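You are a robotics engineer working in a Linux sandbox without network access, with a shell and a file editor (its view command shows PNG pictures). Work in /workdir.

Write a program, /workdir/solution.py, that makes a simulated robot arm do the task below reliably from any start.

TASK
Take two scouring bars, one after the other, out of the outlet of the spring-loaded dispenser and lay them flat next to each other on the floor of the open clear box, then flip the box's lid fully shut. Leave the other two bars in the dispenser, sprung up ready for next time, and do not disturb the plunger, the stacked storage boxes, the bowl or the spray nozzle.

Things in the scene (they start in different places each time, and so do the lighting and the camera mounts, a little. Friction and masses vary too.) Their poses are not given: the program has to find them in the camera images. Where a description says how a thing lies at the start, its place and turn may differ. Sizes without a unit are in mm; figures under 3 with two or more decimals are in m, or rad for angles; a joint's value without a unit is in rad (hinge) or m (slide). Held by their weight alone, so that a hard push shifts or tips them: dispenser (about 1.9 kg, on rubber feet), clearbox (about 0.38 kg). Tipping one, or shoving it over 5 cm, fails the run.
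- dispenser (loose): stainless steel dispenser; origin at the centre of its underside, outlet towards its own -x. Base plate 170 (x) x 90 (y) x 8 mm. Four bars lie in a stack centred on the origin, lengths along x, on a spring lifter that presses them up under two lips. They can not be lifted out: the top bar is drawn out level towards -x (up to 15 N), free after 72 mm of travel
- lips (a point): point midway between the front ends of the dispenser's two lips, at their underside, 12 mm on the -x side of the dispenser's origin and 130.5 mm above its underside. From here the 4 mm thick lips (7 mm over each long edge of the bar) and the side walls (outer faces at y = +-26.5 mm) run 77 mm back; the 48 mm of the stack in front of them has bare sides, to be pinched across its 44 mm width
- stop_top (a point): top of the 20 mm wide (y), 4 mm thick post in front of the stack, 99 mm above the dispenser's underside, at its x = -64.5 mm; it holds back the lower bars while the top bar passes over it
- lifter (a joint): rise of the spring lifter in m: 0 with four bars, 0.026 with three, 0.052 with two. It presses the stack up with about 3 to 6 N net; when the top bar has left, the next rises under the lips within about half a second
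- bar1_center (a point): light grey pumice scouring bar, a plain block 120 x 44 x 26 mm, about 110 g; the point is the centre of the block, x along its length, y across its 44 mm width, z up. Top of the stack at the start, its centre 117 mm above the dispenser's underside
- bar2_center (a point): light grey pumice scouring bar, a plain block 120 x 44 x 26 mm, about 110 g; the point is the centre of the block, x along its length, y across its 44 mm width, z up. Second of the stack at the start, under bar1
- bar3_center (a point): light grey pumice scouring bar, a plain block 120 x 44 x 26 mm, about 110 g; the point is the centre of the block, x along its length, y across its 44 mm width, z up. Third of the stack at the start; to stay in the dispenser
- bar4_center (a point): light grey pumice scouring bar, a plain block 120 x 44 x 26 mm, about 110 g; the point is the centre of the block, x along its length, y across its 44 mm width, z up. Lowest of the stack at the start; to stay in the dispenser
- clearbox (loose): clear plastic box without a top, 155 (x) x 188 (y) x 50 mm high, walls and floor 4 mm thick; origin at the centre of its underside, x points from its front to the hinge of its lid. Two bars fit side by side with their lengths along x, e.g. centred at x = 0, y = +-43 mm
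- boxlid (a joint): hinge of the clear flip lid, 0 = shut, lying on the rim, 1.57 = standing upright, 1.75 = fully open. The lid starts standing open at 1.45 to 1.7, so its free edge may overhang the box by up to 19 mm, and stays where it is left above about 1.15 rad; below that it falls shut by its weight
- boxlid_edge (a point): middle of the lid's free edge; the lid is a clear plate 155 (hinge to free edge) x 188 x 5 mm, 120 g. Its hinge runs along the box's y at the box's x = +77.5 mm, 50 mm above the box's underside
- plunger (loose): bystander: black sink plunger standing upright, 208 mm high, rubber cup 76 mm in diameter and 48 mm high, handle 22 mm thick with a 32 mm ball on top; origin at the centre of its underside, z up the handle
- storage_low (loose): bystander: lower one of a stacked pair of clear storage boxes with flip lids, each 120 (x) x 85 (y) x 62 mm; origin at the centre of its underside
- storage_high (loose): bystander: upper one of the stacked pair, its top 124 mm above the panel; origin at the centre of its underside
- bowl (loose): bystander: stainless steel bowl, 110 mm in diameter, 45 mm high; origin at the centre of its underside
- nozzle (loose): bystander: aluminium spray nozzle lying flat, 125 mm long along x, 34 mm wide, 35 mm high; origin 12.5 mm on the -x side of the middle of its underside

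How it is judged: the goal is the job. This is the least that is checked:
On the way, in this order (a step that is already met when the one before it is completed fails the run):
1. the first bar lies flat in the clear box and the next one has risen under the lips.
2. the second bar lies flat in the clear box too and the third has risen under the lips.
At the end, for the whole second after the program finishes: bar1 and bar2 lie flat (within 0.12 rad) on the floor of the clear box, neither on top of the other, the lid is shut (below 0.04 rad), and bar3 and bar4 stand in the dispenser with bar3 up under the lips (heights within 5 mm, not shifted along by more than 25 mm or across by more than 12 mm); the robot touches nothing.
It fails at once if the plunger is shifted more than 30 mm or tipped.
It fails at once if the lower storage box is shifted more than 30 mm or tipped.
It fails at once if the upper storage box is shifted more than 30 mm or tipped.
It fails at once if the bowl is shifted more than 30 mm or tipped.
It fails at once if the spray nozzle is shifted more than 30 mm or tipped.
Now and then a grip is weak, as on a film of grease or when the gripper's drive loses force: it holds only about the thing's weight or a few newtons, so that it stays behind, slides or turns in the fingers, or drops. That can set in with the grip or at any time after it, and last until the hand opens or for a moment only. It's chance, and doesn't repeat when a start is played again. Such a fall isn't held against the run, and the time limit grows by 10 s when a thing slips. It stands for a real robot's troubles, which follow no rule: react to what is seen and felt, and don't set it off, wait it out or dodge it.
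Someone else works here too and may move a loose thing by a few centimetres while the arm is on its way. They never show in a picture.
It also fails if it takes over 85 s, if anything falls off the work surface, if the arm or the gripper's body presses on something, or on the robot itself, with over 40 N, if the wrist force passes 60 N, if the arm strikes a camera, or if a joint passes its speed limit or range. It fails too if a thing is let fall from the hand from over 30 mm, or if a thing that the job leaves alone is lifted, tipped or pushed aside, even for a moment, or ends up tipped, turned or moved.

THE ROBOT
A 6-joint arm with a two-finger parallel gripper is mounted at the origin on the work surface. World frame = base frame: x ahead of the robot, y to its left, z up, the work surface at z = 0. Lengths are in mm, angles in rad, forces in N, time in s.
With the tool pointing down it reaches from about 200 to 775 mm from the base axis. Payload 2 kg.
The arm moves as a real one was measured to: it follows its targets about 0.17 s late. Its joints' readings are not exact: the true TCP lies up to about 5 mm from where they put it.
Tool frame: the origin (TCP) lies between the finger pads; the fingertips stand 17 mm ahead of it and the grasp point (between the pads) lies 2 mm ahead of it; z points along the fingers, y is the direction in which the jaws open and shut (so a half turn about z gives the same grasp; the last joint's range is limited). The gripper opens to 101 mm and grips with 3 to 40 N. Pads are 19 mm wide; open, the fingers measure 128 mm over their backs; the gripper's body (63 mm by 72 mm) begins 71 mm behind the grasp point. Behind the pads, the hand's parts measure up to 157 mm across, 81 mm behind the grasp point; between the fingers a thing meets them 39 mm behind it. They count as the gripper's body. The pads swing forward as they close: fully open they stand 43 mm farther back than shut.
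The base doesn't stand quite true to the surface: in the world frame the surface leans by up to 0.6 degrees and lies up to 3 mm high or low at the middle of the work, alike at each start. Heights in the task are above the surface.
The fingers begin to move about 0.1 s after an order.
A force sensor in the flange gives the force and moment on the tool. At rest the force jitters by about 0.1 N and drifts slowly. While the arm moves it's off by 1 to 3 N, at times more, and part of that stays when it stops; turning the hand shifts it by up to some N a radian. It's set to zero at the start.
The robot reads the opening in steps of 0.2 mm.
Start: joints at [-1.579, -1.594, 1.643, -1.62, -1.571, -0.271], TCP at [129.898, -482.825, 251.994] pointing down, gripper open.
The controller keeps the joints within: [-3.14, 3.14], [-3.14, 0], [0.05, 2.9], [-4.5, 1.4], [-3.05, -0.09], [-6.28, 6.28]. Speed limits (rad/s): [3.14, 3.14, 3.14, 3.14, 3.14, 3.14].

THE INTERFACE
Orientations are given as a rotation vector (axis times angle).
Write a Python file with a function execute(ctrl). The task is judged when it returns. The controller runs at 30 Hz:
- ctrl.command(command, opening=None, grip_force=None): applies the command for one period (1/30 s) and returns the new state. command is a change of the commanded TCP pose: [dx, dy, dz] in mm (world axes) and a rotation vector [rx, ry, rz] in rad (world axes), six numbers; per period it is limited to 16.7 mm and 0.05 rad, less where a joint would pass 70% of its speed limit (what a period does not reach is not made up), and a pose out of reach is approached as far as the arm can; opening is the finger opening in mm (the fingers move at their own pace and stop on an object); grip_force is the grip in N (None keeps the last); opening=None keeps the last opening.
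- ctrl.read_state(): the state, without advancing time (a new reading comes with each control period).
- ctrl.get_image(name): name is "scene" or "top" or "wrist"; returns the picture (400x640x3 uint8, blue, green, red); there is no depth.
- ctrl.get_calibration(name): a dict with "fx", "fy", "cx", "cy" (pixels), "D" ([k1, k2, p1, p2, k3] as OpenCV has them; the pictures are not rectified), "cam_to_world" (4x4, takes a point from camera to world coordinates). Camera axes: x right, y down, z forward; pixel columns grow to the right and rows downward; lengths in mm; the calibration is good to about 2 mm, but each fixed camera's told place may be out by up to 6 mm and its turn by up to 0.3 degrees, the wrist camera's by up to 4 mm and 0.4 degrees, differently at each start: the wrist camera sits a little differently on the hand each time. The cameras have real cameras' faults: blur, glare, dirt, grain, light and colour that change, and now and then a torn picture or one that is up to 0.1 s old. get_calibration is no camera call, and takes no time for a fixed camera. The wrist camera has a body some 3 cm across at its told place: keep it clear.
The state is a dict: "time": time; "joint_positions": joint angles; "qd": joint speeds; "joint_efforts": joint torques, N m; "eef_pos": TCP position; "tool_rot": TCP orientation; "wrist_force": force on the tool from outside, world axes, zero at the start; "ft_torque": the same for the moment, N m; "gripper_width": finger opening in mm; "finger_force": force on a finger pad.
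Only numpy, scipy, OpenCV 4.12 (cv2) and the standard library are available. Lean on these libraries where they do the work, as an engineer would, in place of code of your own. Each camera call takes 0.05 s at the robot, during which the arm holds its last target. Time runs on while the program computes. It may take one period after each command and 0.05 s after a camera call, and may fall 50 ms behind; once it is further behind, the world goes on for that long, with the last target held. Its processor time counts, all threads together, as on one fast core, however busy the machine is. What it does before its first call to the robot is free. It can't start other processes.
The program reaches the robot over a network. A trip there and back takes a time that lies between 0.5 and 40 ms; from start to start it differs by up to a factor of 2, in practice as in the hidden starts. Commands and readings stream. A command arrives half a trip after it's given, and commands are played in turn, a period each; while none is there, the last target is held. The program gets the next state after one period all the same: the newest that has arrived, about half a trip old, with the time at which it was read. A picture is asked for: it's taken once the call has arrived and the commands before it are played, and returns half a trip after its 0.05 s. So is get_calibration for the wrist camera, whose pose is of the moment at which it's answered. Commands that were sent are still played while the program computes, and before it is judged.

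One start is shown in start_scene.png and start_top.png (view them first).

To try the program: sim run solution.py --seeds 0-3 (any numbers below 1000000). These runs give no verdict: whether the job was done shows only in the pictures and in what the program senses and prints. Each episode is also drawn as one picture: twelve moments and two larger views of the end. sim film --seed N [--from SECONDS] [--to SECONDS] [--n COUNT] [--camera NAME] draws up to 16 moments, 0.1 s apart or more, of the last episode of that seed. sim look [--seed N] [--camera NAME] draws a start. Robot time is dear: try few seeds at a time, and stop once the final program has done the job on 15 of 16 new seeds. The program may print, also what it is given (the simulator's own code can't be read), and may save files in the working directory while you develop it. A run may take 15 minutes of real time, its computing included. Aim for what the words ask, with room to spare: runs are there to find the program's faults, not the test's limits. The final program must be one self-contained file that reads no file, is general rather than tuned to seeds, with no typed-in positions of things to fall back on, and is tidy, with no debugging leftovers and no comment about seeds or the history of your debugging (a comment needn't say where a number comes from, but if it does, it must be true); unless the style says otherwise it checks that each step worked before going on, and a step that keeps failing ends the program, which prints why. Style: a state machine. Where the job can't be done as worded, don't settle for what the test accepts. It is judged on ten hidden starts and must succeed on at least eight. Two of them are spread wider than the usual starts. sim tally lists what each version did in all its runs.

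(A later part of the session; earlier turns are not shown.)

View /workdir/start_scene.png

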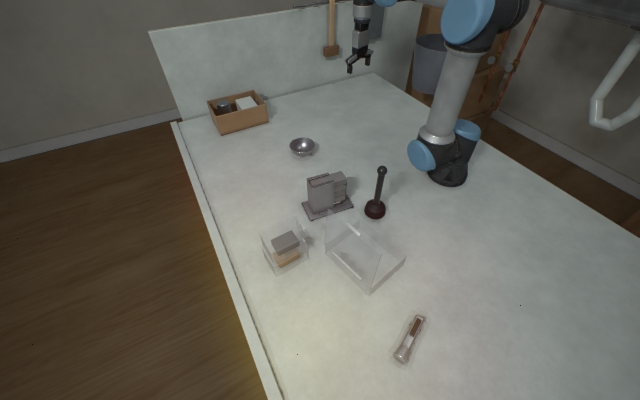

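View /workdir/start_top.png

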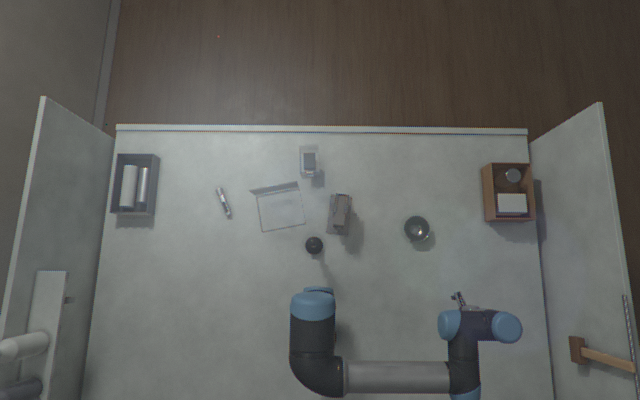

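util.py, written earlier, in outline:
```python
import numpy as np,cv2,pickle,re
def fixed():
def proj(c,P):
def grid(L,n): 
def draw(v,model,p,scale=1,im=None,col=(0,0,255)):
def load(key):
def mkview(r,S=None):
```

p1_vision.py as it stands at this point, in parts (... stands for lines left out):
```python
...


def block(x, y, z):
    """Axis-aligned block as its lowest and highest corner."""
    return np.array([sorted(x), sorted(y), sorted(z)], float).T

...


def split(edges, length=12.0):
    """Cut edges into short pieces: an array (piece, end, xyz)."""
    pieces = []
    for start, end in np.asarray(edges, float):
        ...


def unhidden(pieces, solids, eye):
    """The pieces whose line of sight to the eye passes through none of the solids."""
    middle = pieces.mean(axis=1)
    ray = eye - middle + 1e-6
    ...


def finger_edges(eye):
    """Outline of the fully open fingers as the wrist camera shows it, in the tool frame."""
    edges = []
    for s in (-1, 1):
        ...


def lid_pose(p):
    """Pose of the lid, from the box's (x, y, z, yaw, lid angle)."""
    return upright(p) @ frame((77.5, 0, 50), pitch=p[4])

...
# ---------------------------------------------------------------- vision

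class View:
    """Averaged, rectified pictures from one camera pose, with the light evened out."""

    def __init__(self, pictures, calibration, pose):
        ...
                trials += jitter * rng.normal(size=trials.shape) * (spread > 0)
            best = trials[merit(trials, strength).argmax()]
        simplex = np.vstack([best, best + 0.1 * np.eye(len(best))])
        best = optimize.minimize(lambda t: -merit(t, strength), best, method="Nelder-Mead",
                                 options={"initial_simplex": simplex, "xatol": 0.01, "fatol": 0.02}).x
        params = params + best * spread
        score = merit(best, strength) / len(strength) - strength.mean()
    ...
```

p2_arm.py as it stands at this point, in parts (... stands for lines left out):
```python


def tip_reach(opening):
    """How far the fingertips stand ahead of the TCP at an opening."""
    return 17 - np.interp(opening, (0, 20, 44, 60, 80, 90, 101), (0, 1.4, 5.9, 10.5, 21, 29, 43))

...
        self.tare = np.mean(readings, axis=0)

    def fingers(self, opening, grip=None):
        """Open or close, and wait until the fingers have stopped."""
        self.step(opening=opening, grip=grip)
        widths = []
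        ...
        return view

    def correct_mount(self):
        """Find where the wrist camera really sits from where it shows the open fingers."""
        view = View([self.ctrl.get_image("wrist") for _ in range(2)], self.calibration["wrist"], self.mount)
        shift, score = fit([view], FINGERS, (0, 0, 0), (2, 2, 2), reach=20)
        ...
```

```bash
cd /workdir; cat > p1_vision.py <<'E'
"""Move two scouring bars from a spring dispenser into a clear box and flip its lid shut.

Things are found by matching edge models to the pictures: roughly with the fixed cameras, then
exactly with the wrist camera, just before each contact. The job itself is the state machine `Job`.
Lengths are in mm, angles in rad, forces in N. Poses are 4x4 matrices.
"""
import itertools
from collections import Counter

import cv2
import numpy as np
from scipy import ndimage, optimize
from scipy.spatial.transform import Rotation

SIDES = (-1, 1)


# ------------------------------------------------------------------ geometry

def frame(position=(0, 0, 0), yaw=0.0, pitch=0.0, roll=0.0):
    """Pose from a position and z-y-x Euler angles; arrays give a stack of poses."""
    position = np.asarray(position, float)
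    angles = np.stack(np.broadcast_arrays(yaw, pitch, roll, position[..., 0])[:3], axis=-1)
    pose = np.zeros(angles.shape[:-1] + (4, 4))
    pose[..., :3, :3] = Rotation.from_euler("ZYX", angles).as_matrix()
    pose[..., :3, 3] = position
    pose[..., 3, 3] = 1
    return pose


def apply(pose, points):
    return np.asarray(points, float) @ pose[:3, :3].T + pose[:3, 3]


def local(pose, points):
    return (np.asarray(points, float) - pose[:3, 3]) @ pose[:3, :3]


def block(x, y, z):
    """Axis-aligned block as its lowest and highest corner."""
    return np.array([sorted(x), sorted(y), sorted(z)], float).T


def corners(solid):
    return np.array(list(itertools.product(*solid.T)))


def filled(solid, step=10):
    """Points spread through a block."""
    axes = [np.linspace(a, b, int((b - a) / step) + 2) for a, b in solid.T]
    return np.stack(np.meshgrid(*axes), axis=-1).reshape(-1, 3)


def distance(solid, points):
    """Distance of points from a block, negative inside it."""
    beyond = np.maximum(solid[0] - points, points - solid[1])
    return np.linalg.norm(beyond.clip(0), axis=-1) + beyond.max(axis=-1).clip(None, 0)


def ring(x, y, z):
    """A level rectangle's edges: the two along x, then the two along y."""
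    return [[(x[0], b, z), (x[1], b, z)] for b in y] + [[(a, y[0], z), (a, y[1], z)] for a in x]


def split(edges, length):
    """Cut edges into short pieces: an array (piece, end, xyz)."""
    pieces = []
    for start, end in np.asarray(edges, float):
        knots = np.linspace(start, end, max(1, round(np.linalg.norm(end - start) / length)) + 1)
        pieces.append(np.stack([knots[:-1], knots[1:]], axis=1))
    return np.concatenate(pieces)


def unhidden(pieces, solids, eye):
    """The pieces whose line of sight to the eye passes through none of the solids."""
    middle = pieces.mean(axis=1)
    ray = eye - middle + 1e-6
    seen = np.ones(len(pieces), bool)
    for low, high in solids:
        a, b = (low - middle) / ray, (high - middle) / ray
        seen &= np.minimum(a, b).max(axis=1).clip(0) > np.maximum(a, b).min(axis=1)
    return pieces[seen]


# ------------------------------------------------------------------ models of the things
# A model is a list of parts. A part pairs a function that gives its edges as an eye sees them
# with a function that gives its pose from the model's parameters.

BAR = block((-60, 60), (-22, 22), (-13, 13))
BAR_PIECES = split([(a, b) for a, b in itertools.combinations(corners(BAR) - 0.5 * np.sign(corners(BAR)), 2)
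                    if np.count_nonzero(a - b) == 1], 11)
TOP_BAR_HEIGHT = 117.5
FREE_TRAVEL = 72
BOX_FLOOR = 4

DISPENSER_SOLIDS = [block((-85, 85), (-45, 45), (0, 8)), block((-67, 65), (-27, 27), (8, 135))]
BOX_WALLS = ([block((s * 73.5, s * 77.5), (-94, 94), (0, 50)) for s in SIDES]
             + [block((-77.5, 77.5), (s * 90, s * 94), (0, 50)) for s in SIDES])
LID_SOLIDS = [block((-155, 0), (-94, 94), (0, 5)), block((-160, -152), (-25, 25), (-14, 5))]
PLUNGER_SOLIDS = [block((-33, 33), (-33, 33), (0, 45)), block((-14, 14), (-14, 14), (45, 208))]

DISPENSER_PLAN = (ring((-85, 85), (-45, 45), 8) + ring((-12, 65), (-26, 26), 134)[:2]
                  + ring((-12, 61), (-15.7, 15.7), 134)[:2] + ring((-60, -12), (-21.5, 21.5), 134)[:2]
                  + [[(65, -26, 134), (65, 26, 134)]])
BOX_PLAN = ring((-76.5, 76.5), (-92.6, 92.6), 50) + ring((-76.5, 76.5), (-92.6, 92.6), 3)
BAR_PLAN = ring((-59, 59), (-20, 20), 28)


def dispenser_edges(eye):
    along = (ring((-85, 85), (-45, 45), 8)[:2] + ring((-12, 65), (-26.1, 26.1), 134.5)[:2]
             + ring((-12, 61), (-15.7, 15.7), 134.5)[:2] + ring((-58, -14), (-21.3, 21.3), 130)[:2]
             + [[(-66.5, s * 10, 8), (-66.5, s * 10, 99)] for s in SIDES])
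    across = ring((-85, 85), (-45, 45), 8)[2:] + [[(x, -10, 99), (x, 10, 99)] for x in (-66.5, -62.5)]
    across += [[(x, s * 15.7, 134.5), (x, s * 26.1, 134.5)] for x in (-12, 65) for s in SIDES]
    across += [[(64.5, -14, 130.5), (64.5, 14, 130.5)]]
    pieces = np.concatenate([split(along, 14), split(across, 5)])
    return unhidden(pieces, [block((-11, 63), (-25, 25), (9, 129)), block((-59, 59), (-21, 21), (55, 129))], eye)


def box_edges(eye):
    return split(BOX_PLAN, 18)


def lid_edges(eye):
    return split(ring((-154, 0), (-93, 93), 2)[:3], 18)


def bar_facing(eye):
    """How many of the two faces at each of the bar's pieces are turned to the eye (or eyes)."""
    middle = BAR_PIECES.mean(axis=1)
    normal = np.sign(middle) * (BAR_PIECES[:, 0] == BAR_PIECES[:, 1])
    return ((eye[..., None, :] - middle) * normal > 0).sum(axis=-1)


def bar_edges(eye):
    return BAR_PIECES[bar_facing(eye) > 0]


def plunger_edges(eye):
    """Outline of the handle, the cup and the ball."""
    side = np.cross(eye, (0, 0, 1.0))
    side /= np.linalg.norm(side)
    edges = [[s * 11 * side + (0, 0, 70), s * 11 * side + (0, 0, 175)] for s in SIDES]
    turn = np.linspace(0, 2 * np.pi, 17)[:, None]
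    for height, radius in ((12, 38), (192, 16)):
        up = np.cross(side, eye - (0, 0, height))
        circle = (0, 0, height) + radius * (np.cos(turn) * side + np.sin(turn) * up / np.linalg.norm(up))
        edges += list(zip(circle[:-1], circle[1:]))
    return split(edges, 15)


def finger_edges(eye):
    """Outline of the fully open fingers as the wrist camera shows it, in the tool frame."""
    edges = []
    for s in SIDES:
        edges += [[(9.5, s * 51.1, -26), (-9.5, s * 51.1, -26)], [(-9.5, s * 51.1, -26), (-9.5, s * 51.1, -44)],
                  [(8, s * 54, -26), (8, s * 61, -26)], [(8, s * 63.5, -28), (8, s * 63.5, -46)]]
    return split(edges, 5)


def upright(params):
    """Pose of a thing that stands on the surface, from (x, y, z, yaw, ...)."""
    return frame(params[:3], params[3])


def lid_pose(params):
    """Pose of the lid, from the box's (x, y, z, yaw, lid angle)."""
    return upright(params) @ frame((77.5, 0, 50), pitch=params[4])


def free_pose(params):
    """Pose from (x, y, z, yaw, pitch, roll)."""
    return frame(params[..., :3], params[..., 3], params[..., 4], params[..., 5])


def held_pose(params):
    """Pose of a held bar in the hand's level frame, from (ahead, aside, above, pitch)."""
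    return frame(pitch=params[..., 3]) @ frame(params[..., :3])


DISPENSER = [(dispenser_edges, upright)]
BOX = [(box_edges, upright)]
LID = [(lid_edges, lid_pose)]
PLUNGER = [(plunger_edges, lambda params: frame((*params, 0)))]
FINGERS = [(finger_edges, frame)]


# ------------------------------------------------------------------ vision

class View:
    """Averaged, rectified pictures from one camera pose, with the light evened out."""

    def __init__(self, pictures, calibration, pose):
        c = calibration
        self.K = np.array([[c["fx"], 0, c["cx"]], [0, c["fy"], c["cy"]], [0, 0, 1]])
        self.P = self.K @ np.linalg.inv(pose)[:3]
        self.eye = pose[:3, 3]
        grey = sum(p.astype(np.float32) @ np.float32([0.25, 0.5, 0.25]) for p in pictures) / len(pictures)
        median = cv2.medianBlur(grey, 3)
        grain = 8 * np.median(np.abs(grey - median)[::4, ::4]) + 0.04 * median
        grey = np.clip(grey, median - grain, median + grain)
        self.grey = cv2.GaussianBlur(cv2.undistort(grey, self.K, np.array(c["D"], float)), (0, 0), 0.9)
        self.level = self.grey / (cv2.blur(self.grey, (41, 41)) + 2)
        self.clear = np.zeros(grey.shape, np.uint8)
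        self.clear[7:-7, 7:-7] = 1

    def project(self, points):
        q = points @ self.P[:, :3].T + self.P[:, 3]
        return q[..., :2] / np.maximum(q[..., 2:], 1.0)

    def hide(self, points):
        """Ignore the part of the picture that the hull of the points covers."""
        hull = cv2.convexHull(self.project(points).clip(-5000, 5000).round().astype(np.int32))
        cv2.fillConvexPoly(self.clear, hull, 0)
        cv2.polylines(self.clear, [hull], True, 0, 7)

    def index(self, pixels):
        u, v = np.moveaxis(pixels.round().astype(int), -1, 0)
        return v.clip(0, self.clear.shape[0] - 1), u.clip(0, self.clear.shape[1] - 1)

    def shows(self, pixels):
        return self.clear[self.index(pixels)] > 0


def edge_directions(image, valid, blur):
    """Cosine and sine of twice the gradient's angle, fading out where it is as weak as the grain."""
    du, dv = cv2.Sobel(image, -1, 1, 0), cv2.Sobel(image, -1, 0, 1)
    power = du * du + dv * dv
    weight = valid / (power + 9 * np.median(power[valid][::7]) + np.float32(1e-6))
    return [cv2.GaussianBlur(f * weight, (0, 0), blur) for f in (du * du - dv * dv, 2 * du * dv)]


def sweep(views, plan, low, high, yaws, step, count=1):
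    """Match a plan of level edges at every place of a grid. Returns the best (x, y, yaw, score)."""
    pieces = split(plan, 14)
    middles, along_x = pieces.mean(axis=1), pieces[:, 0, 1] == pieces[:, 1, 1]
    pad = int(np.linalg.norm(middles[:, :2], axis=1).max() / step) + 2
    nx, ny = (np.subtract(high, low) / step).astype(int) + 1
    total = np.zeros((len(yaws), nx, ny), np.float32)
    for view, z in itertools.product(views, np.unique(middles[:, 2])):
        plane = view.P @ [[0, step, low[0] - pad * step], [step, 0, low[1] - pad * step], [0, 0, z], [0, 0, 1]]
        size = (ny + 2 * pad, nx + 2 * pad)
        warped = cv2.warpPerspective(view.level, plane, size, flags=cv2.INTER_LINEAR | cv2.WARP_INVERSE_MAP)
        valid = cv2.warpPerspective(view.clear, plane, size, flags=cv2.WARP_INVERSE_MAP) > 0
        if not valid.any():
            continue
        cos2, sin2 = edge_directions(warped, valid, 1.0)
        level = middles[:, 2] == z
        for scores, yaw in zip(total, yaws):
            lengthwise = cos2 * np.float32(np.cos(2 * yaw)) - sin2 * np.float32(np.sin(2 * yaw))
            fields = (-lengthwise, lengthwise)
            cells = (apply(frame(yaw=yaw), middles[level])[:, :2] / step).round().astype(int) + pad
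            for (i, j), k in zip(cells, along_x[level]):
                scores += fields[int(k)][i:i + nx, j:j + ny]
    best, found, apart = total.max(axis=0), [], int(25 / step)
    for _ in range(count):
        i, j = np.unravel_index(best.argmax(), best.shape)
        found.append((low[0] + i * step, low[1] + j * step, yaws[total[:, i, j].argmax()],
                      best[i, j] / (len(pieces) * len(views))))
        best[max(0, i - apart):i + apart + 1, max(0, j - apart):j + apart + 1] = -np.inf
    return np.array(found)


def climb(merit, trials, spread, rounds):
    """Random search: scatter new trials ever more closely round the best ones."""
    rng = np.random.default_rng(0)
    for keep, scale in rounds:
        leaders = trials[np.argsort(merit(trials))[-keep:]]
        scatter = rng.normal(size=(keep * 20, trials.shape[1])) * spread * scale
        trials = np.vstack([leaders, np.repeat(leaders, 20, axis=0) + scatter])
    return trials[merit(trials).argmax()]


def edge_table(view, edges, pose_of, params, spread, reach):
    """Edge strength across each visible piece of a part, and how the piece moves with the parameters."""
    pose = pose_of(params)
    pieces = edges(local(pose, view.eye))
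    ends = view.project(apply(pose, pieces))
    along = ends[:, 1] - ends[:, 0]
    keep = view.shows(ends).all(axis=1) & (np.linalg.norm(along, axis=1) > 1.5)
    pieces, ends, along = pieces[keep], ends[keep], along[keep]
    if not len(pieces):
        return np.zeros((0, 4 * reach + 1)), np.zeros((0, len(params)))
    normal = along[:, ::-1] * (1, -1) / np.linalg.norm(along, axis=1, keepdims=True)
    shifts = [view.project(apply(pose_of(params + 0.1 * d), pieces)) - ends for d in np.diag(spread)]
    slopes = np.einsum("pnd,nd->np", np.mean(shifts, axis=2), normal) / 0.1
    points = ends[:, :1] + np.linspace(0.05, 0.95, 10)[:, None] * along[:, None]
    grid = points[:, :, None] + np.arange(-reach, reach + 0.1, 0.5)[:, None] * normal[:, None, None]
    samples = cv2.remap(view.level, grid.reshape(len(pieces), -1, 2).astype(np.float32), None,
                        cv2.INTER_LINEAR, borderMode=cv2.BORDER_REPLICATE).reshape(grid.shape[:3])
    change = np.abs(ndimage.gaussian_filter1d(samples.mean(axis=1), 1.0, order=1))
    strength = change / (ndimage.maximum_filter1d(change, 15) + 2.5 * np.percentile(change, 40) + 1e-5)
    return strength * view.shows(grid[:, 5]), slopes


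def fit(views, model, params, spread, reach=16):
    """Adjust a model's parameters, each by about its spread, until its edges lie on the pictures'.

    Returns the parameters and a score: how much stronger the pictures' edges are under the model
    than beside it (0.1 or less for no match, about 0.5 at best).
    """
    params, spread = np.array(params, float), np.array(spread, float)
    moved = np.zeros(len(params))
    for first in (True, False):
        tables = [edge_table(view, *part, params, spread, reach) for view in views for part in model]
        strength, slopes = (np.concatenate(t) for t in zip(*tables))
        if len(strength) < 6:
            return params, 0.0
        rows, last = np.arange(len(strength)), strength.shape[1] - 1

        def merit(trials, table=strength):
            column = (2 * (trials @ slopes.T + reach)).clip(0, last - 1e-6)
            left = column.astype(int)
            value = table[rows, left] + (column - left) * (table[rows, left + 1] - table[rows, left])
            return value.sum(axis=-1) - 0.25 * ((trials + moved) ** 2).sum(axis=-1)

        best = np.zeros(len(params))
        if first:
            trials = np.random.default_rng(0).normal(size=(3000, len(params)))
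            blurred = ndimage.gaussian_filter1d(strength, 2.0)
            trials = trials[np.argsort(merit(trials, blurred))[-60:]]
            best = climb(merit, trials, 1.0, ((60, 0.25), (30, 0.15), (10, 0.08)))
        simplex = np.vstack([best, best + 0.1 * np.eye(len(best))])
        best = optimize.minimize(lambda t: -merit(t), best, method="Nelder-Mead",
                                 options={"initial_simplex": simplex, "xatol": 0.02, "fatol": 0.05}).x
        score = merit(best) / len(strength) - strength.mean()
        params, moved = params + best * spread, moved + best
    return params, score


def search_bar(views, pose_of, trials, spread):
    """Find a bar from many trial parameters, however far apart. Returns what fit() does."""
    middles = np.c_[BAR_PIECES.mean(axis=1), np.ones(len(BAR_PIECES))].T.astype(np.float32)
    lengths = (BAR_PIECES[:, 1] - BAR_PIECES[:, 0]).T.astype(np.float32)
    fields = [edge_directions(view.level, view.clear > 0, 1.8) for view in views]

    def merit(params):
        poses, total, count = pose_of(params), 0, 15
        for view, (cos2, sin2) in zip(views, fields):
            to_pixels = (view.P @ poses).astype(np.float32)
            q, dq = to_pixels @ middles, to_pixels[..., :3] @ lengths
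            pixels = q[:, :2] / np.maximum(q[:, 2:], 1)
            du, dv = np.moveaxis(dq[:, :2] - pixels * dq[:, 2:], 1, 0)
            at = view.index(np.moveaxis(pixels, 1, 2))
            eyes = np.einsum("nij,ni->nj", poses[:, :3, :3], view.eye - poses[:, :3, 3])
            weight = np.array([0, 1, 0.6])[bar_facing(eyes)] * view.clear[at]
            match = (cos2[at] * (dv * dv - du * du) - sin2[at] * 2 * du * dv) / (du * du + dv * dv + 1)
            total, count = total + (weight * match).sum(axis=1), count + weight.sum(axis=1)
        return total / count

    spread = np.array(spread, float)
    best = climb(merit, trials, spread, ((30, 1.5), (15, 0.8), (6, 0.4)))
    return fit(views, [(bar_edges, pose_of)], best, spread / 2)


def scatter(low, high, count):
    return np.random.default_rng(0).uniform(low, high, (count, len(low)))


def find_plunger(views, low, high):
    """Where a dark cup and an upright dark handle show in all views. Returns what fit() does."""
    places = np.mgrid[low[0]:high[0]:5.0, low[1]:high[1]:5.0].reshape(2, -1).T
    score = np.zeros(len(places))
    for view in views:
        shade = np.log(view.grey + 2)
        ray = places - view.eye[:2]
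        side = ray[:, ::-1] * (1, -1) / (np.linalg.norm(ray, axis=1, keepdims=True) + 1e-6)
        for z, inside, outside in ((15, 26, 50), (30, 20, 50), (90, 3, 22), (125, 3, 22), (160, 3, 22), (192, 6, 27)):
            spots = places + np.array([-outside, -inside, inside, outside])[:, None, None] * side
            a, b, c, d = shade[view.index(view.project(np.dstack([spots, np.full(spots.shape[:2], z)])))]
            score += np.tanh(2 * (np.minimum(a, d) - np.maximum(b, c)))
    return fit(views, PLUNGER, places[score.argmax()], (12, 12))


def find_clutter(views, low, high):
    """Points up to the storage boxes' height that no view shows as bare table."""
    points = np.mgrid[low[0]:high[0]:12.0, low[1]:high[1]:12.0, 10:125:18.0].reshape(3, -1).T
    for view in views:
        smooth = cv2.GaussianBlur(view.level, (0, 0), 1.0)
        detail = np.abs(cv2.Laplacian(smooth, -1, ksize=3))
        at = view.index(view.project(points))
        busy = (cv2.blur(detail, (3, 3)) > 3.5 * np.median(detail[view.index(view.project(filled(
            block(*zip(low, high), (0, 0)), 30)))]) + 0.02).astype(np.uint8)
        points = points[cv2.morphologyEx(busy, cv2.MORPH_CLOSE, np.ones((7, 7), np.uint8))[at] > 0]
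    return points
E
cat > p2_arm.py <<'E'


# ------------------------------------------------------------------ the arm

RATE = 30
FULLY_OPEN = 101
BUMP = 14


class Setback(Exception):
    """A step did not work; `state` is where the job goes on."""

    def __init__(self, reason, state=None):
        super().__init__(reason)
        self.state = state


def tip_reach(opening):
    """How far the fingertips stand ahead of the TCP at an opening."""
    return 17 - np.interp(opening, (0, 20, 44, 60, 80, 90, 101), (0, 1.4, 5.9, 10.5, 21, 29, 43))


def hand_solids(opening):
    """Fingers, knuckles, body and camera as blocks in the hand's level frame."""
    half, tip = opening / 2, -tip_reach(opening)
    solids = [block((-32, 32), (-37, 37), (69, 260)), block((-115, -30), (-10, 25), (138, 200)),
              block((-15, 15), (-half - 29, half + 29), (tip + 36, 95))]
    return solids + [block((-10, 10), (s * half, s * (half + 14)), (tip, tip + 36)) for s in SIDES]


def hand_outline(opening):
    """The hand's parts that the wrist camera sees, as sets of points in the hand's level frame."""
    half, tip = opening / 2, -tip_reach(opening)
    parts = [corners(block((-19, 19), (-37, 37), (71, 100)))]
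    for s in SIDES:
        knuckle = corners(block((-10, 13), (s * (half + 1), s * (half + 27)), (tip + 36, tip + 52)))
        root = corners(block((-6, 13), (s * 4, s * 30), (76, 90)))
        parts += [corners(block((-9, 9), (s * half, s * (half + 13)), (tip, tip + 36))), np.vstack([knuckle, root])]
    return parts


class Arm:
    """The robot with its tool pointing down. Poses are of the hand's level frame: origin at the TCP,
    z up, y across the jaws, and x the way the wrist camera looks from its place behind the fingers."""

    TOOL = frame(yaw=np.pi, roll=np.pi)

    def __init__(self, ctrl):
        self.ctrl = ctrl
        self.state = ctrl.read_state()
        self.target = self.pose
        self.tare = np.zeros(3)
        self.calibration = {name: ctrl.get_calibration(name) for name in ("top", "scene", "wrist")}
        self.mount = np.linalg.inv(self.pose) @ np.array(self.calibration["wrist"]["cam_to_world"])

    @property
    def pose(self):
        tool = frame(self.state["eef_pos"])
        tool[:3, :3] = Rotation.from_rotvec(self.state["tool_rot"]).as_matrix()
        return tool @ self.TOOL.T

    @property
    def force(self):
        return np.array(self.state["wrist_force"]) - self.tare

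    @property
    def width(self):
        return self.state["gripper_width"]

    def step(self, shift=(0, 0, 0), turn=(0, 0, 0), opening=None, grip=None):
        self.state = self.ctrl.command([*shift, *turn], opening, grip)
        self.target[:3, 3] += shift
        self.target[:3, :3] = Rotation.from_rotvec(turn).as_matrix() @ self.target[:3, :3]

    def wait(self, seconds):
        for _ in range(round(seconds * RATE)):
            self.step()

    def settle(self):
        """Wait for the arm to stand still. If it could not follow the commands, go on from where it is."""
        for tick in range(20):
            self.step()
            if tick >= 4 and np.abs(self.state["qd"]).max() < 0.006:
                break
        error = np.abs(self.pose - self.target)
        if error[:3, 3].max() > 4 or error[:3, :3].max() > 0.015:
            self.target = self.pose

    def zero_force(self):
        readings = []
        for _ in range(3):
            self.step()
            readings.append(self.state["wrist_force"])
        self.tare = np.mean(readings, axis=0)

    def fingers(self, opening, grip=None):
        """Open or close, and wait until the fingers have stopped."""
        widths = []
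        for tick in range(2 * RATE):
            self.step(opening=opening, grip=grip)
            widths.append(self.width)
            if abs(self.width - opening) < 0.6 or (tick > 8 and np.ptp(widths[-3:]) < 0.3):
                break

    def back_off(self, shift):
        """Take back the commands that the arm has not followed yet, and then shift it a little."""
        way = self.pose[:3, 3] + shift - self.target[:3, 3]
        ticks = int(np.linalg.norm(way) / 12) + 1
        for _ in range(ticks):
            self.step(way / ticks)

    def path(self, poses, speed):
        """The commands that lead through the poses, with the corners rounded."""
        commands = []
        for a, b in zip([self.target, *poses], poses):
            shift = b[:3, 3] - a[:3, 3]
            turn = Rotation.from_matrix(b[:3, :3] @ a[:3, :3].T).as_rotvec()
            swing = np.arctan2(b[1, 3], b[0, 3]) - np.arctan2(a[1, 3], a[0, 3])
            seconds = max(np.linalg.norm(shift) / speed, np.linalg.norm(turn) / 1.3, abs(swing - turn[2]) / 1.5)
            ticks = max(int(np.ceil(seconds * RATE)), 1)
            commands += [np.r_[shift, turn] / ticks] * ticks
        ramp = np.hanning(int(np.clip(np.abs(commands).max(), 3, 11)) + 2)[1:-1]
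        return np.array([np.convolve(axis, ramp / ramp.sum()) for axis in np.transpose(commands)]).T

    def move(self, *poses, speed=400.0, opening=None, stop=None, limit=BUMP):
        """Move through the poses and settle. Returns False if stop() cut the move short."""
        for command in [*self.path(poses, speed), *np.zeros((3, 6))]:
            if np.linalg.norm(self.force) > limit:
                self.back_off(3 * self.force / np.linalg.norm(self.force))
                self.settle()
                raise Setback("the hand bumped into something")
            if stop and stop():
                self.settle()
                return False
            self.step(command[:3], command[3:], opening)
        self.settle()
        return True

    def touch_down(self, depth):
        """Creep down until something bears the hand, and ease off. Returns whether something did."""
        self.zero_force()
        start = self.target[2, 3]
        while self.force[2] < 2.0:
            if start - self.pose[2, 3] > depth:
                return False
            self.step((0, 0, -9 / RATE))
        self.back_off((0, 0, 0.3))
        return True

    def look(self, name="wrist", count=2):
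        pictures = [self.ctrl.get_image(name) for _ in range(count)]
        if pictures[0].mean() < 45:
            pictures += [self.ctrl.get_image(name) for _ in range(count)]
        calibration = self.calibration[name]
        if name != "wrist":
            return View(pictures, calibration, np.array(calibration["cam_to_world"]))
        self.state = self.ctrl.read_state()
        view = View(pictures, calibration, self.pose @ self.mount)
        for part in hand_outline(self.width):
            view.hide(apply(self.pose, part))
        return view

    def correct_mount(self):
        """Find where the wrist camera really sits from where it shows the open fingers."""
        pictures = [self.ctrl.get_image("wrist") for _ in range(2)]
        view = View(pictures, self.calibration["wrist"], self.TOOL.T @ self.mount)
        shift, score = fit([view], FINGERS, (0, 0, 0), (2, 2, 2), reach=20)
        if score > 0.3 and np.linalg.norm(shift) < 8:
            self.mount[:3, 3] -= apply(self.TOOL, shift)
E
cat > t9.py <<'E'
from util import *; import time
exec(open('p1_vision.py').read()+open('p2_arm.py').read())
np.set_printoptions(precision=2,suppress=True,linewidth=150)
def view(r):
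    v=View(r['pics'],r['cal'],r['pose']@r['mount']);H=r['pose']@Arm.TOOL.T
    for part in hand_outline(r['state']['gripper_width']): v.hide(apply(H,part))
    return v,H
L=[]
for k in ('248048','261081'):
    G=load(k); R=[r for r in G['views'] if r['tag'] in('d270','d160','d120')]
    for Q in (R[:3],R[3:]):
        V=[view(r)[0] for r in Q];p=Q[0]['fits'][0][1][:4]
        x=sweep(V[:1],DISPENSER_PLAN,p[:2]-50,p[:2]+50,p[3]+np.arange(-.2,.21,.04),2.)[0];p=[x[0],x[1],0,x[2]]
        t=time.process_time();p,s=fit(V[:1],DISPENSER,p,[4,3,5,.02]);print(p,s,time.process_time()-t)
        for W in (V[:2],V[1:2],V[2:]): print('    ',*fit(W,DISPENSER,p,[2,2,3,.02]))
    for r in G['views']:
        if r['name']=='wrist' and r['tag'] in('close','draw','lift','b280','b95','down','shut','b170'):
            v,H=view(r);t=time.process_time();po=lambda q:H@held_pose(q)
            q,s=search_bar([v],po,scatter([20,0,-12,-.5],[55,0,3,1.9],1500),[3,.5,2,.05]);print(r['tag'],q,round(s,2),round(time.process_time()-t,2))
            if len(L)<12: L.append(draw(v,[(bar_edges,po)],q))
cv2.imwrite('v.png',grid(L,3))
L=[]
for s,o in fixed().items():
    V=[View([x[1] for x in o if x[0]==n],o[i][2],o[i][2]['cam_to_world']) for i,n in enumerate(['top','scene'])]
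    t=time.process_time();P=find_clutter(V,(200,-520),(800,520));im=draw(V[0],[],0,2)
    for p in P:
        u=(V[0].project(p*[1,1,0])*2).astype(int);cv2.circle(im,tuple(u),1,(0,255-2*int(p[2]),255),-1)
    L.append(im[260:560,380:900])
    r=[sweep(V,m,(280,-480),(780,480),np.arange(-.8,.81,.05),3.,2) for m in(DISPENSER_PLAN,BOX_PLAN)];print(s,r[0][0],r[0][1,3].round(2),r[1][0],r[1][1,3].round(2),len(P),find_plunger(V,(280,-480),(780,480)))
cv2.imwrite('v2.png',grid(L[:16],4))
E
OMP_NUM_THREADS=1 python3 t9.py
```

View /workdir/v.png

View /workdir/v2.png

```text
[596.44 234.21   5.83  -0.26] 0.3024242906416825 0.09894656400000024
     [596.41 233.87   6.31  -0.25] 0.25415962868313047
     [596.4  232.5    5.08  -0.26] 0.2632767900431665
     [595.08 232.4    9.97  -0.25] 0.26738045325926874
[596.23 234.12   6.99  -0.26] 0.2966583846765961 0.1091104249999999
     [596.2  233.86   6.83  -0.25] 0.2489272221011246
     [596.09 232.41   5.76  -0.26] 0.2597644143354385
     [594.82 232.37  10.59  -0.25] 0.2501979268387361
close [50.53  1.16 -8.44  1.14] 0.36 0.12
draw [57.81  1.99 -8.9   1.14] 0.4 0.12
lift [ 58.02   1.99 -10.27   1.12] 0.25 0.12
b280 [ 34.49  -0.02 -12.3   -0.04] 0.55 0.13
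b95 [ 34.87   0.09 -13.3   -0.04] 0.53 0.12
down [ 31.27   0.96 -14.86   1.15] 0.11 0.13
b170 [54.37  0.31  0.27  0.92] 0.14 0.15
close [51.42  1.37 -8.53  1.12] 0.43 0.15
draw [52.33  0.24 -8.35  1.12] 0.53 0.12
lift [49.09  0.67 -8.46  1.11] 0.33 0.18
b280 [54.63  1.24 -8.43  1.12] 0.52 0.14
b95 [54.2   1.16 -8.71  1.13] 0.43 0.13
down [ 56.85   0.66 -12.4    1.14] 0.25 0.12
b170 [36.74 -0.11 -3.36  0.95] 0.25 0.14
shut [ 60.32   0.73 -11.31   0.99] 0.42 0.14
[ 508.82 -295.95   -3.83    0.05] 0.3029201312335612 0.09630579800000039
     [ 508.75 -295.63   -5.64    0.05] 0.30002408196359565
     [ 507.95 -295.59   -5.34    0.05] 0.32619686931729164
     [ 507.63 -295.6    -4.36    0.05] 0.30927674110415093
[ 508.4  -296.44   -1.74    0.04] 0.34064571206933436 0.060288225999999945
     [ 507.96 -296.4    -1.27    0.04] 0.2779437720295319
     [ 507.53 -295.67   -4.85    0.05] 0.3151538449034499
     [ 507.54 -295.65   -6.61    0.05] 0.2948748892740347
close [42.81  0.22  4.02  1.46] 0.18 0.11
draw [19.81  0.09 -5.34  1.11] 0.19 0.1
lift [ 61.74  -1.15 -12.26   1.19] 0.28 0.11
b280 [42.93  0.21 -4.43  1.12] 0.28 0.12
b95 [20.03  0.16 -5.18  1.1 ] 0.0 0.11
down [ 31.21  -0.31 -14.71   1.16] 0.0 0.1
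b170 [59.78 -0.37 -3.79  0.96] 0.07 0.11
close [ 54.45   0.37 -16.63   1.58] 0.2 0.12
draw [ 49.14   0.6  -19.85   1.19] 0.42 0.11
lift [29.05  0.26  0.96 -0.03] 0.4 0.1
b280 [28.37  0.22  2.75  0.01] 0.43 0.11
b95 [ 48.18   0.83 -19.73   1.19] 0.44 0.12
down [ 56.9    1.05 -10.93   1.15] 0.35 0.1
b170 [30.62 -0.63 -5.65  0.97] 0.17 0.11
shut [ 58.05  -0.35 -10.03   1.  ] 0.45 0.12
0 [463.   123.    -0.3    0.45] 0.28 [ 577.   -258.      0.15    0.37] 0.22 1991 (array([440.98,   1.1 ]), np.float64(0.31233554498688154))
1 [ 568.   -123.      0.25    0.39] 0.26 [445.   135.    -0.05   0.43] 0.29 2427 (array([445.81, -32.25]), np.float64(0.363161147167845))
2 [598.   237.    -0.25   0.48] 0.33 [ 478.   -273.     -0.3     0.39] 0.34 2352 (array([376.51,  24.87]), np.float64(0.4037674854344241))
3 [ 505.   -297.      0.05    0.44] 0.24 [535.   264.    -0.2    0.53] 0.29 2714 (array([407.63,  47.54]), np.float64(0.4368186013967674))
4 [592.   165.    -0.25   0.59] 0.35 [ 463.   -114.     -0.2     0.36] 0.23 2529 (array([350.69,  37.39]), np.float64(0.49545416592999036))
5 [ 520.   -234.     -0.15    0.5 ] 0.3 [547.   144.    -0.25   0.54] 0.37 2661 (array([407.71,   5.38]), np.float64(0.4893452411535637))
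6 [478.   219.    -0.05   0.54] 0.37 [ 556.   -177.     -0.1     0.34] 0.22 2211 (array([349.2 ,   8.85]), np.float64(0.4331509494910776))
7 [ 442.   -279.     -0.15    0.47] 0.28 [469.   360.     0.2    0.55] 0.31 2717 (array([402.96,  29.08]), np.float64(0.47033689320112193))
8 [430.   279.     0.15   0.44] 0.27 [ 544.   -234.     -0.1     0.42] 0.25 2449 (array([389.52,  -5.74]), np.float64(0.4674010935283436))
9 [ 583.   -258.      0.2     0.37] 0.22 [412.    96.     0.25   0.35] 0.24 2890 (array([ 560.01, -104.04]), np.float64(0.423735400639321))
10 [604.   276.    -0.2    0.54] 0.33 [ 559.   -222.      0.2     0.35] 0.21 2283 (array([409.37,  37.05]), np.float64(0.45310207099720334))
11 [496.   171.    -0.3    0.59] 0.4 [ 376.  -276.    -0.2    0.3] 0.22 2519 (array([401.16, -15.9 ]), np.float64(0.43539204258692266))
12 [ 487.   -156.     -0.2     0.42] 0.22 [595.   150.    -0.25   0.5 ] 0.27 2461 (array([400.4 ,  33.87]), np.float64(0.4875735967939949))
13 [ 484.   -150.     -0.2     0.43] 0.24 [526.   228.    -0.3    0.57] 0.36 1900 (array([335.92,  -7.21]), np.float64(0.40501245991945356))
14 [ 574.   -276.      0.25    0.47] 0.29 [469.   210.     0.15   0.52] 0.31 2562 (array([387.12,  -8.16]), np.float64(0.44768722153292173))
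15 [592.  219.   -0.3   0.5] 0.29 [ 574.   -114.     -0.1     0.45] 0.31 2884 (array([355.82,  23.1 ]), np.float64(0.4742267279206114))
16 [ 541.   -294.     -0.05    0.3 ] 0.22 [544.   138.     0.2    0.31] 0.28 2122 (array([403.09,   3.23]), np.float64(0.3426162050538796))
17 [520.   204.    -0.1    0.55] 0.37 [ 406.   -318.      0.05    0.33] 0.26 2618 (array([409.48,  16.51]), np.float64(0.35038611341530845))
18 [ 484.   -267.     -0.25    0.39] 0.28 [529.   255.     0.05   0.54] 0.32 2529 (array([411.1 ,  16.58]), np.float64(0.4808129812844002))
19 [ 496.   -276.     -0.2     0.36] 0.25 [523.   153.     0.     0.45] 0.34 2973 (array([364.1 ,  34.44]), np.float64(0.39545789164097367))
20 [ 448.  -231.     0.     0.4] 0.24 [589.   144.     0.3    0.44] 0.23 2277 (array([386.73, -21.88]), np.float64(0.4757455807905093))
21 [532.   186.    -0.25   0.53] 0.32 [ 388.   -303.     -0.25    0.51] 0.29 2761 (array([437.47, -27.34]), np.float64(0.43778870768287825))
22 [577.   -75.     0.05   0.42] 0.35 [511.   225.     0.2    0.52] 0.3 2672 (array([421.46, -16.96]), np.float64(0.3980755336656865))
23 [574.   150.    -0.25   0.46] 0.27 [ 463.   -267.     -0.15    0.43] 0.29 2808 (array([447.24,  -7.65]), np.float64(0.43702607384587944))
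```

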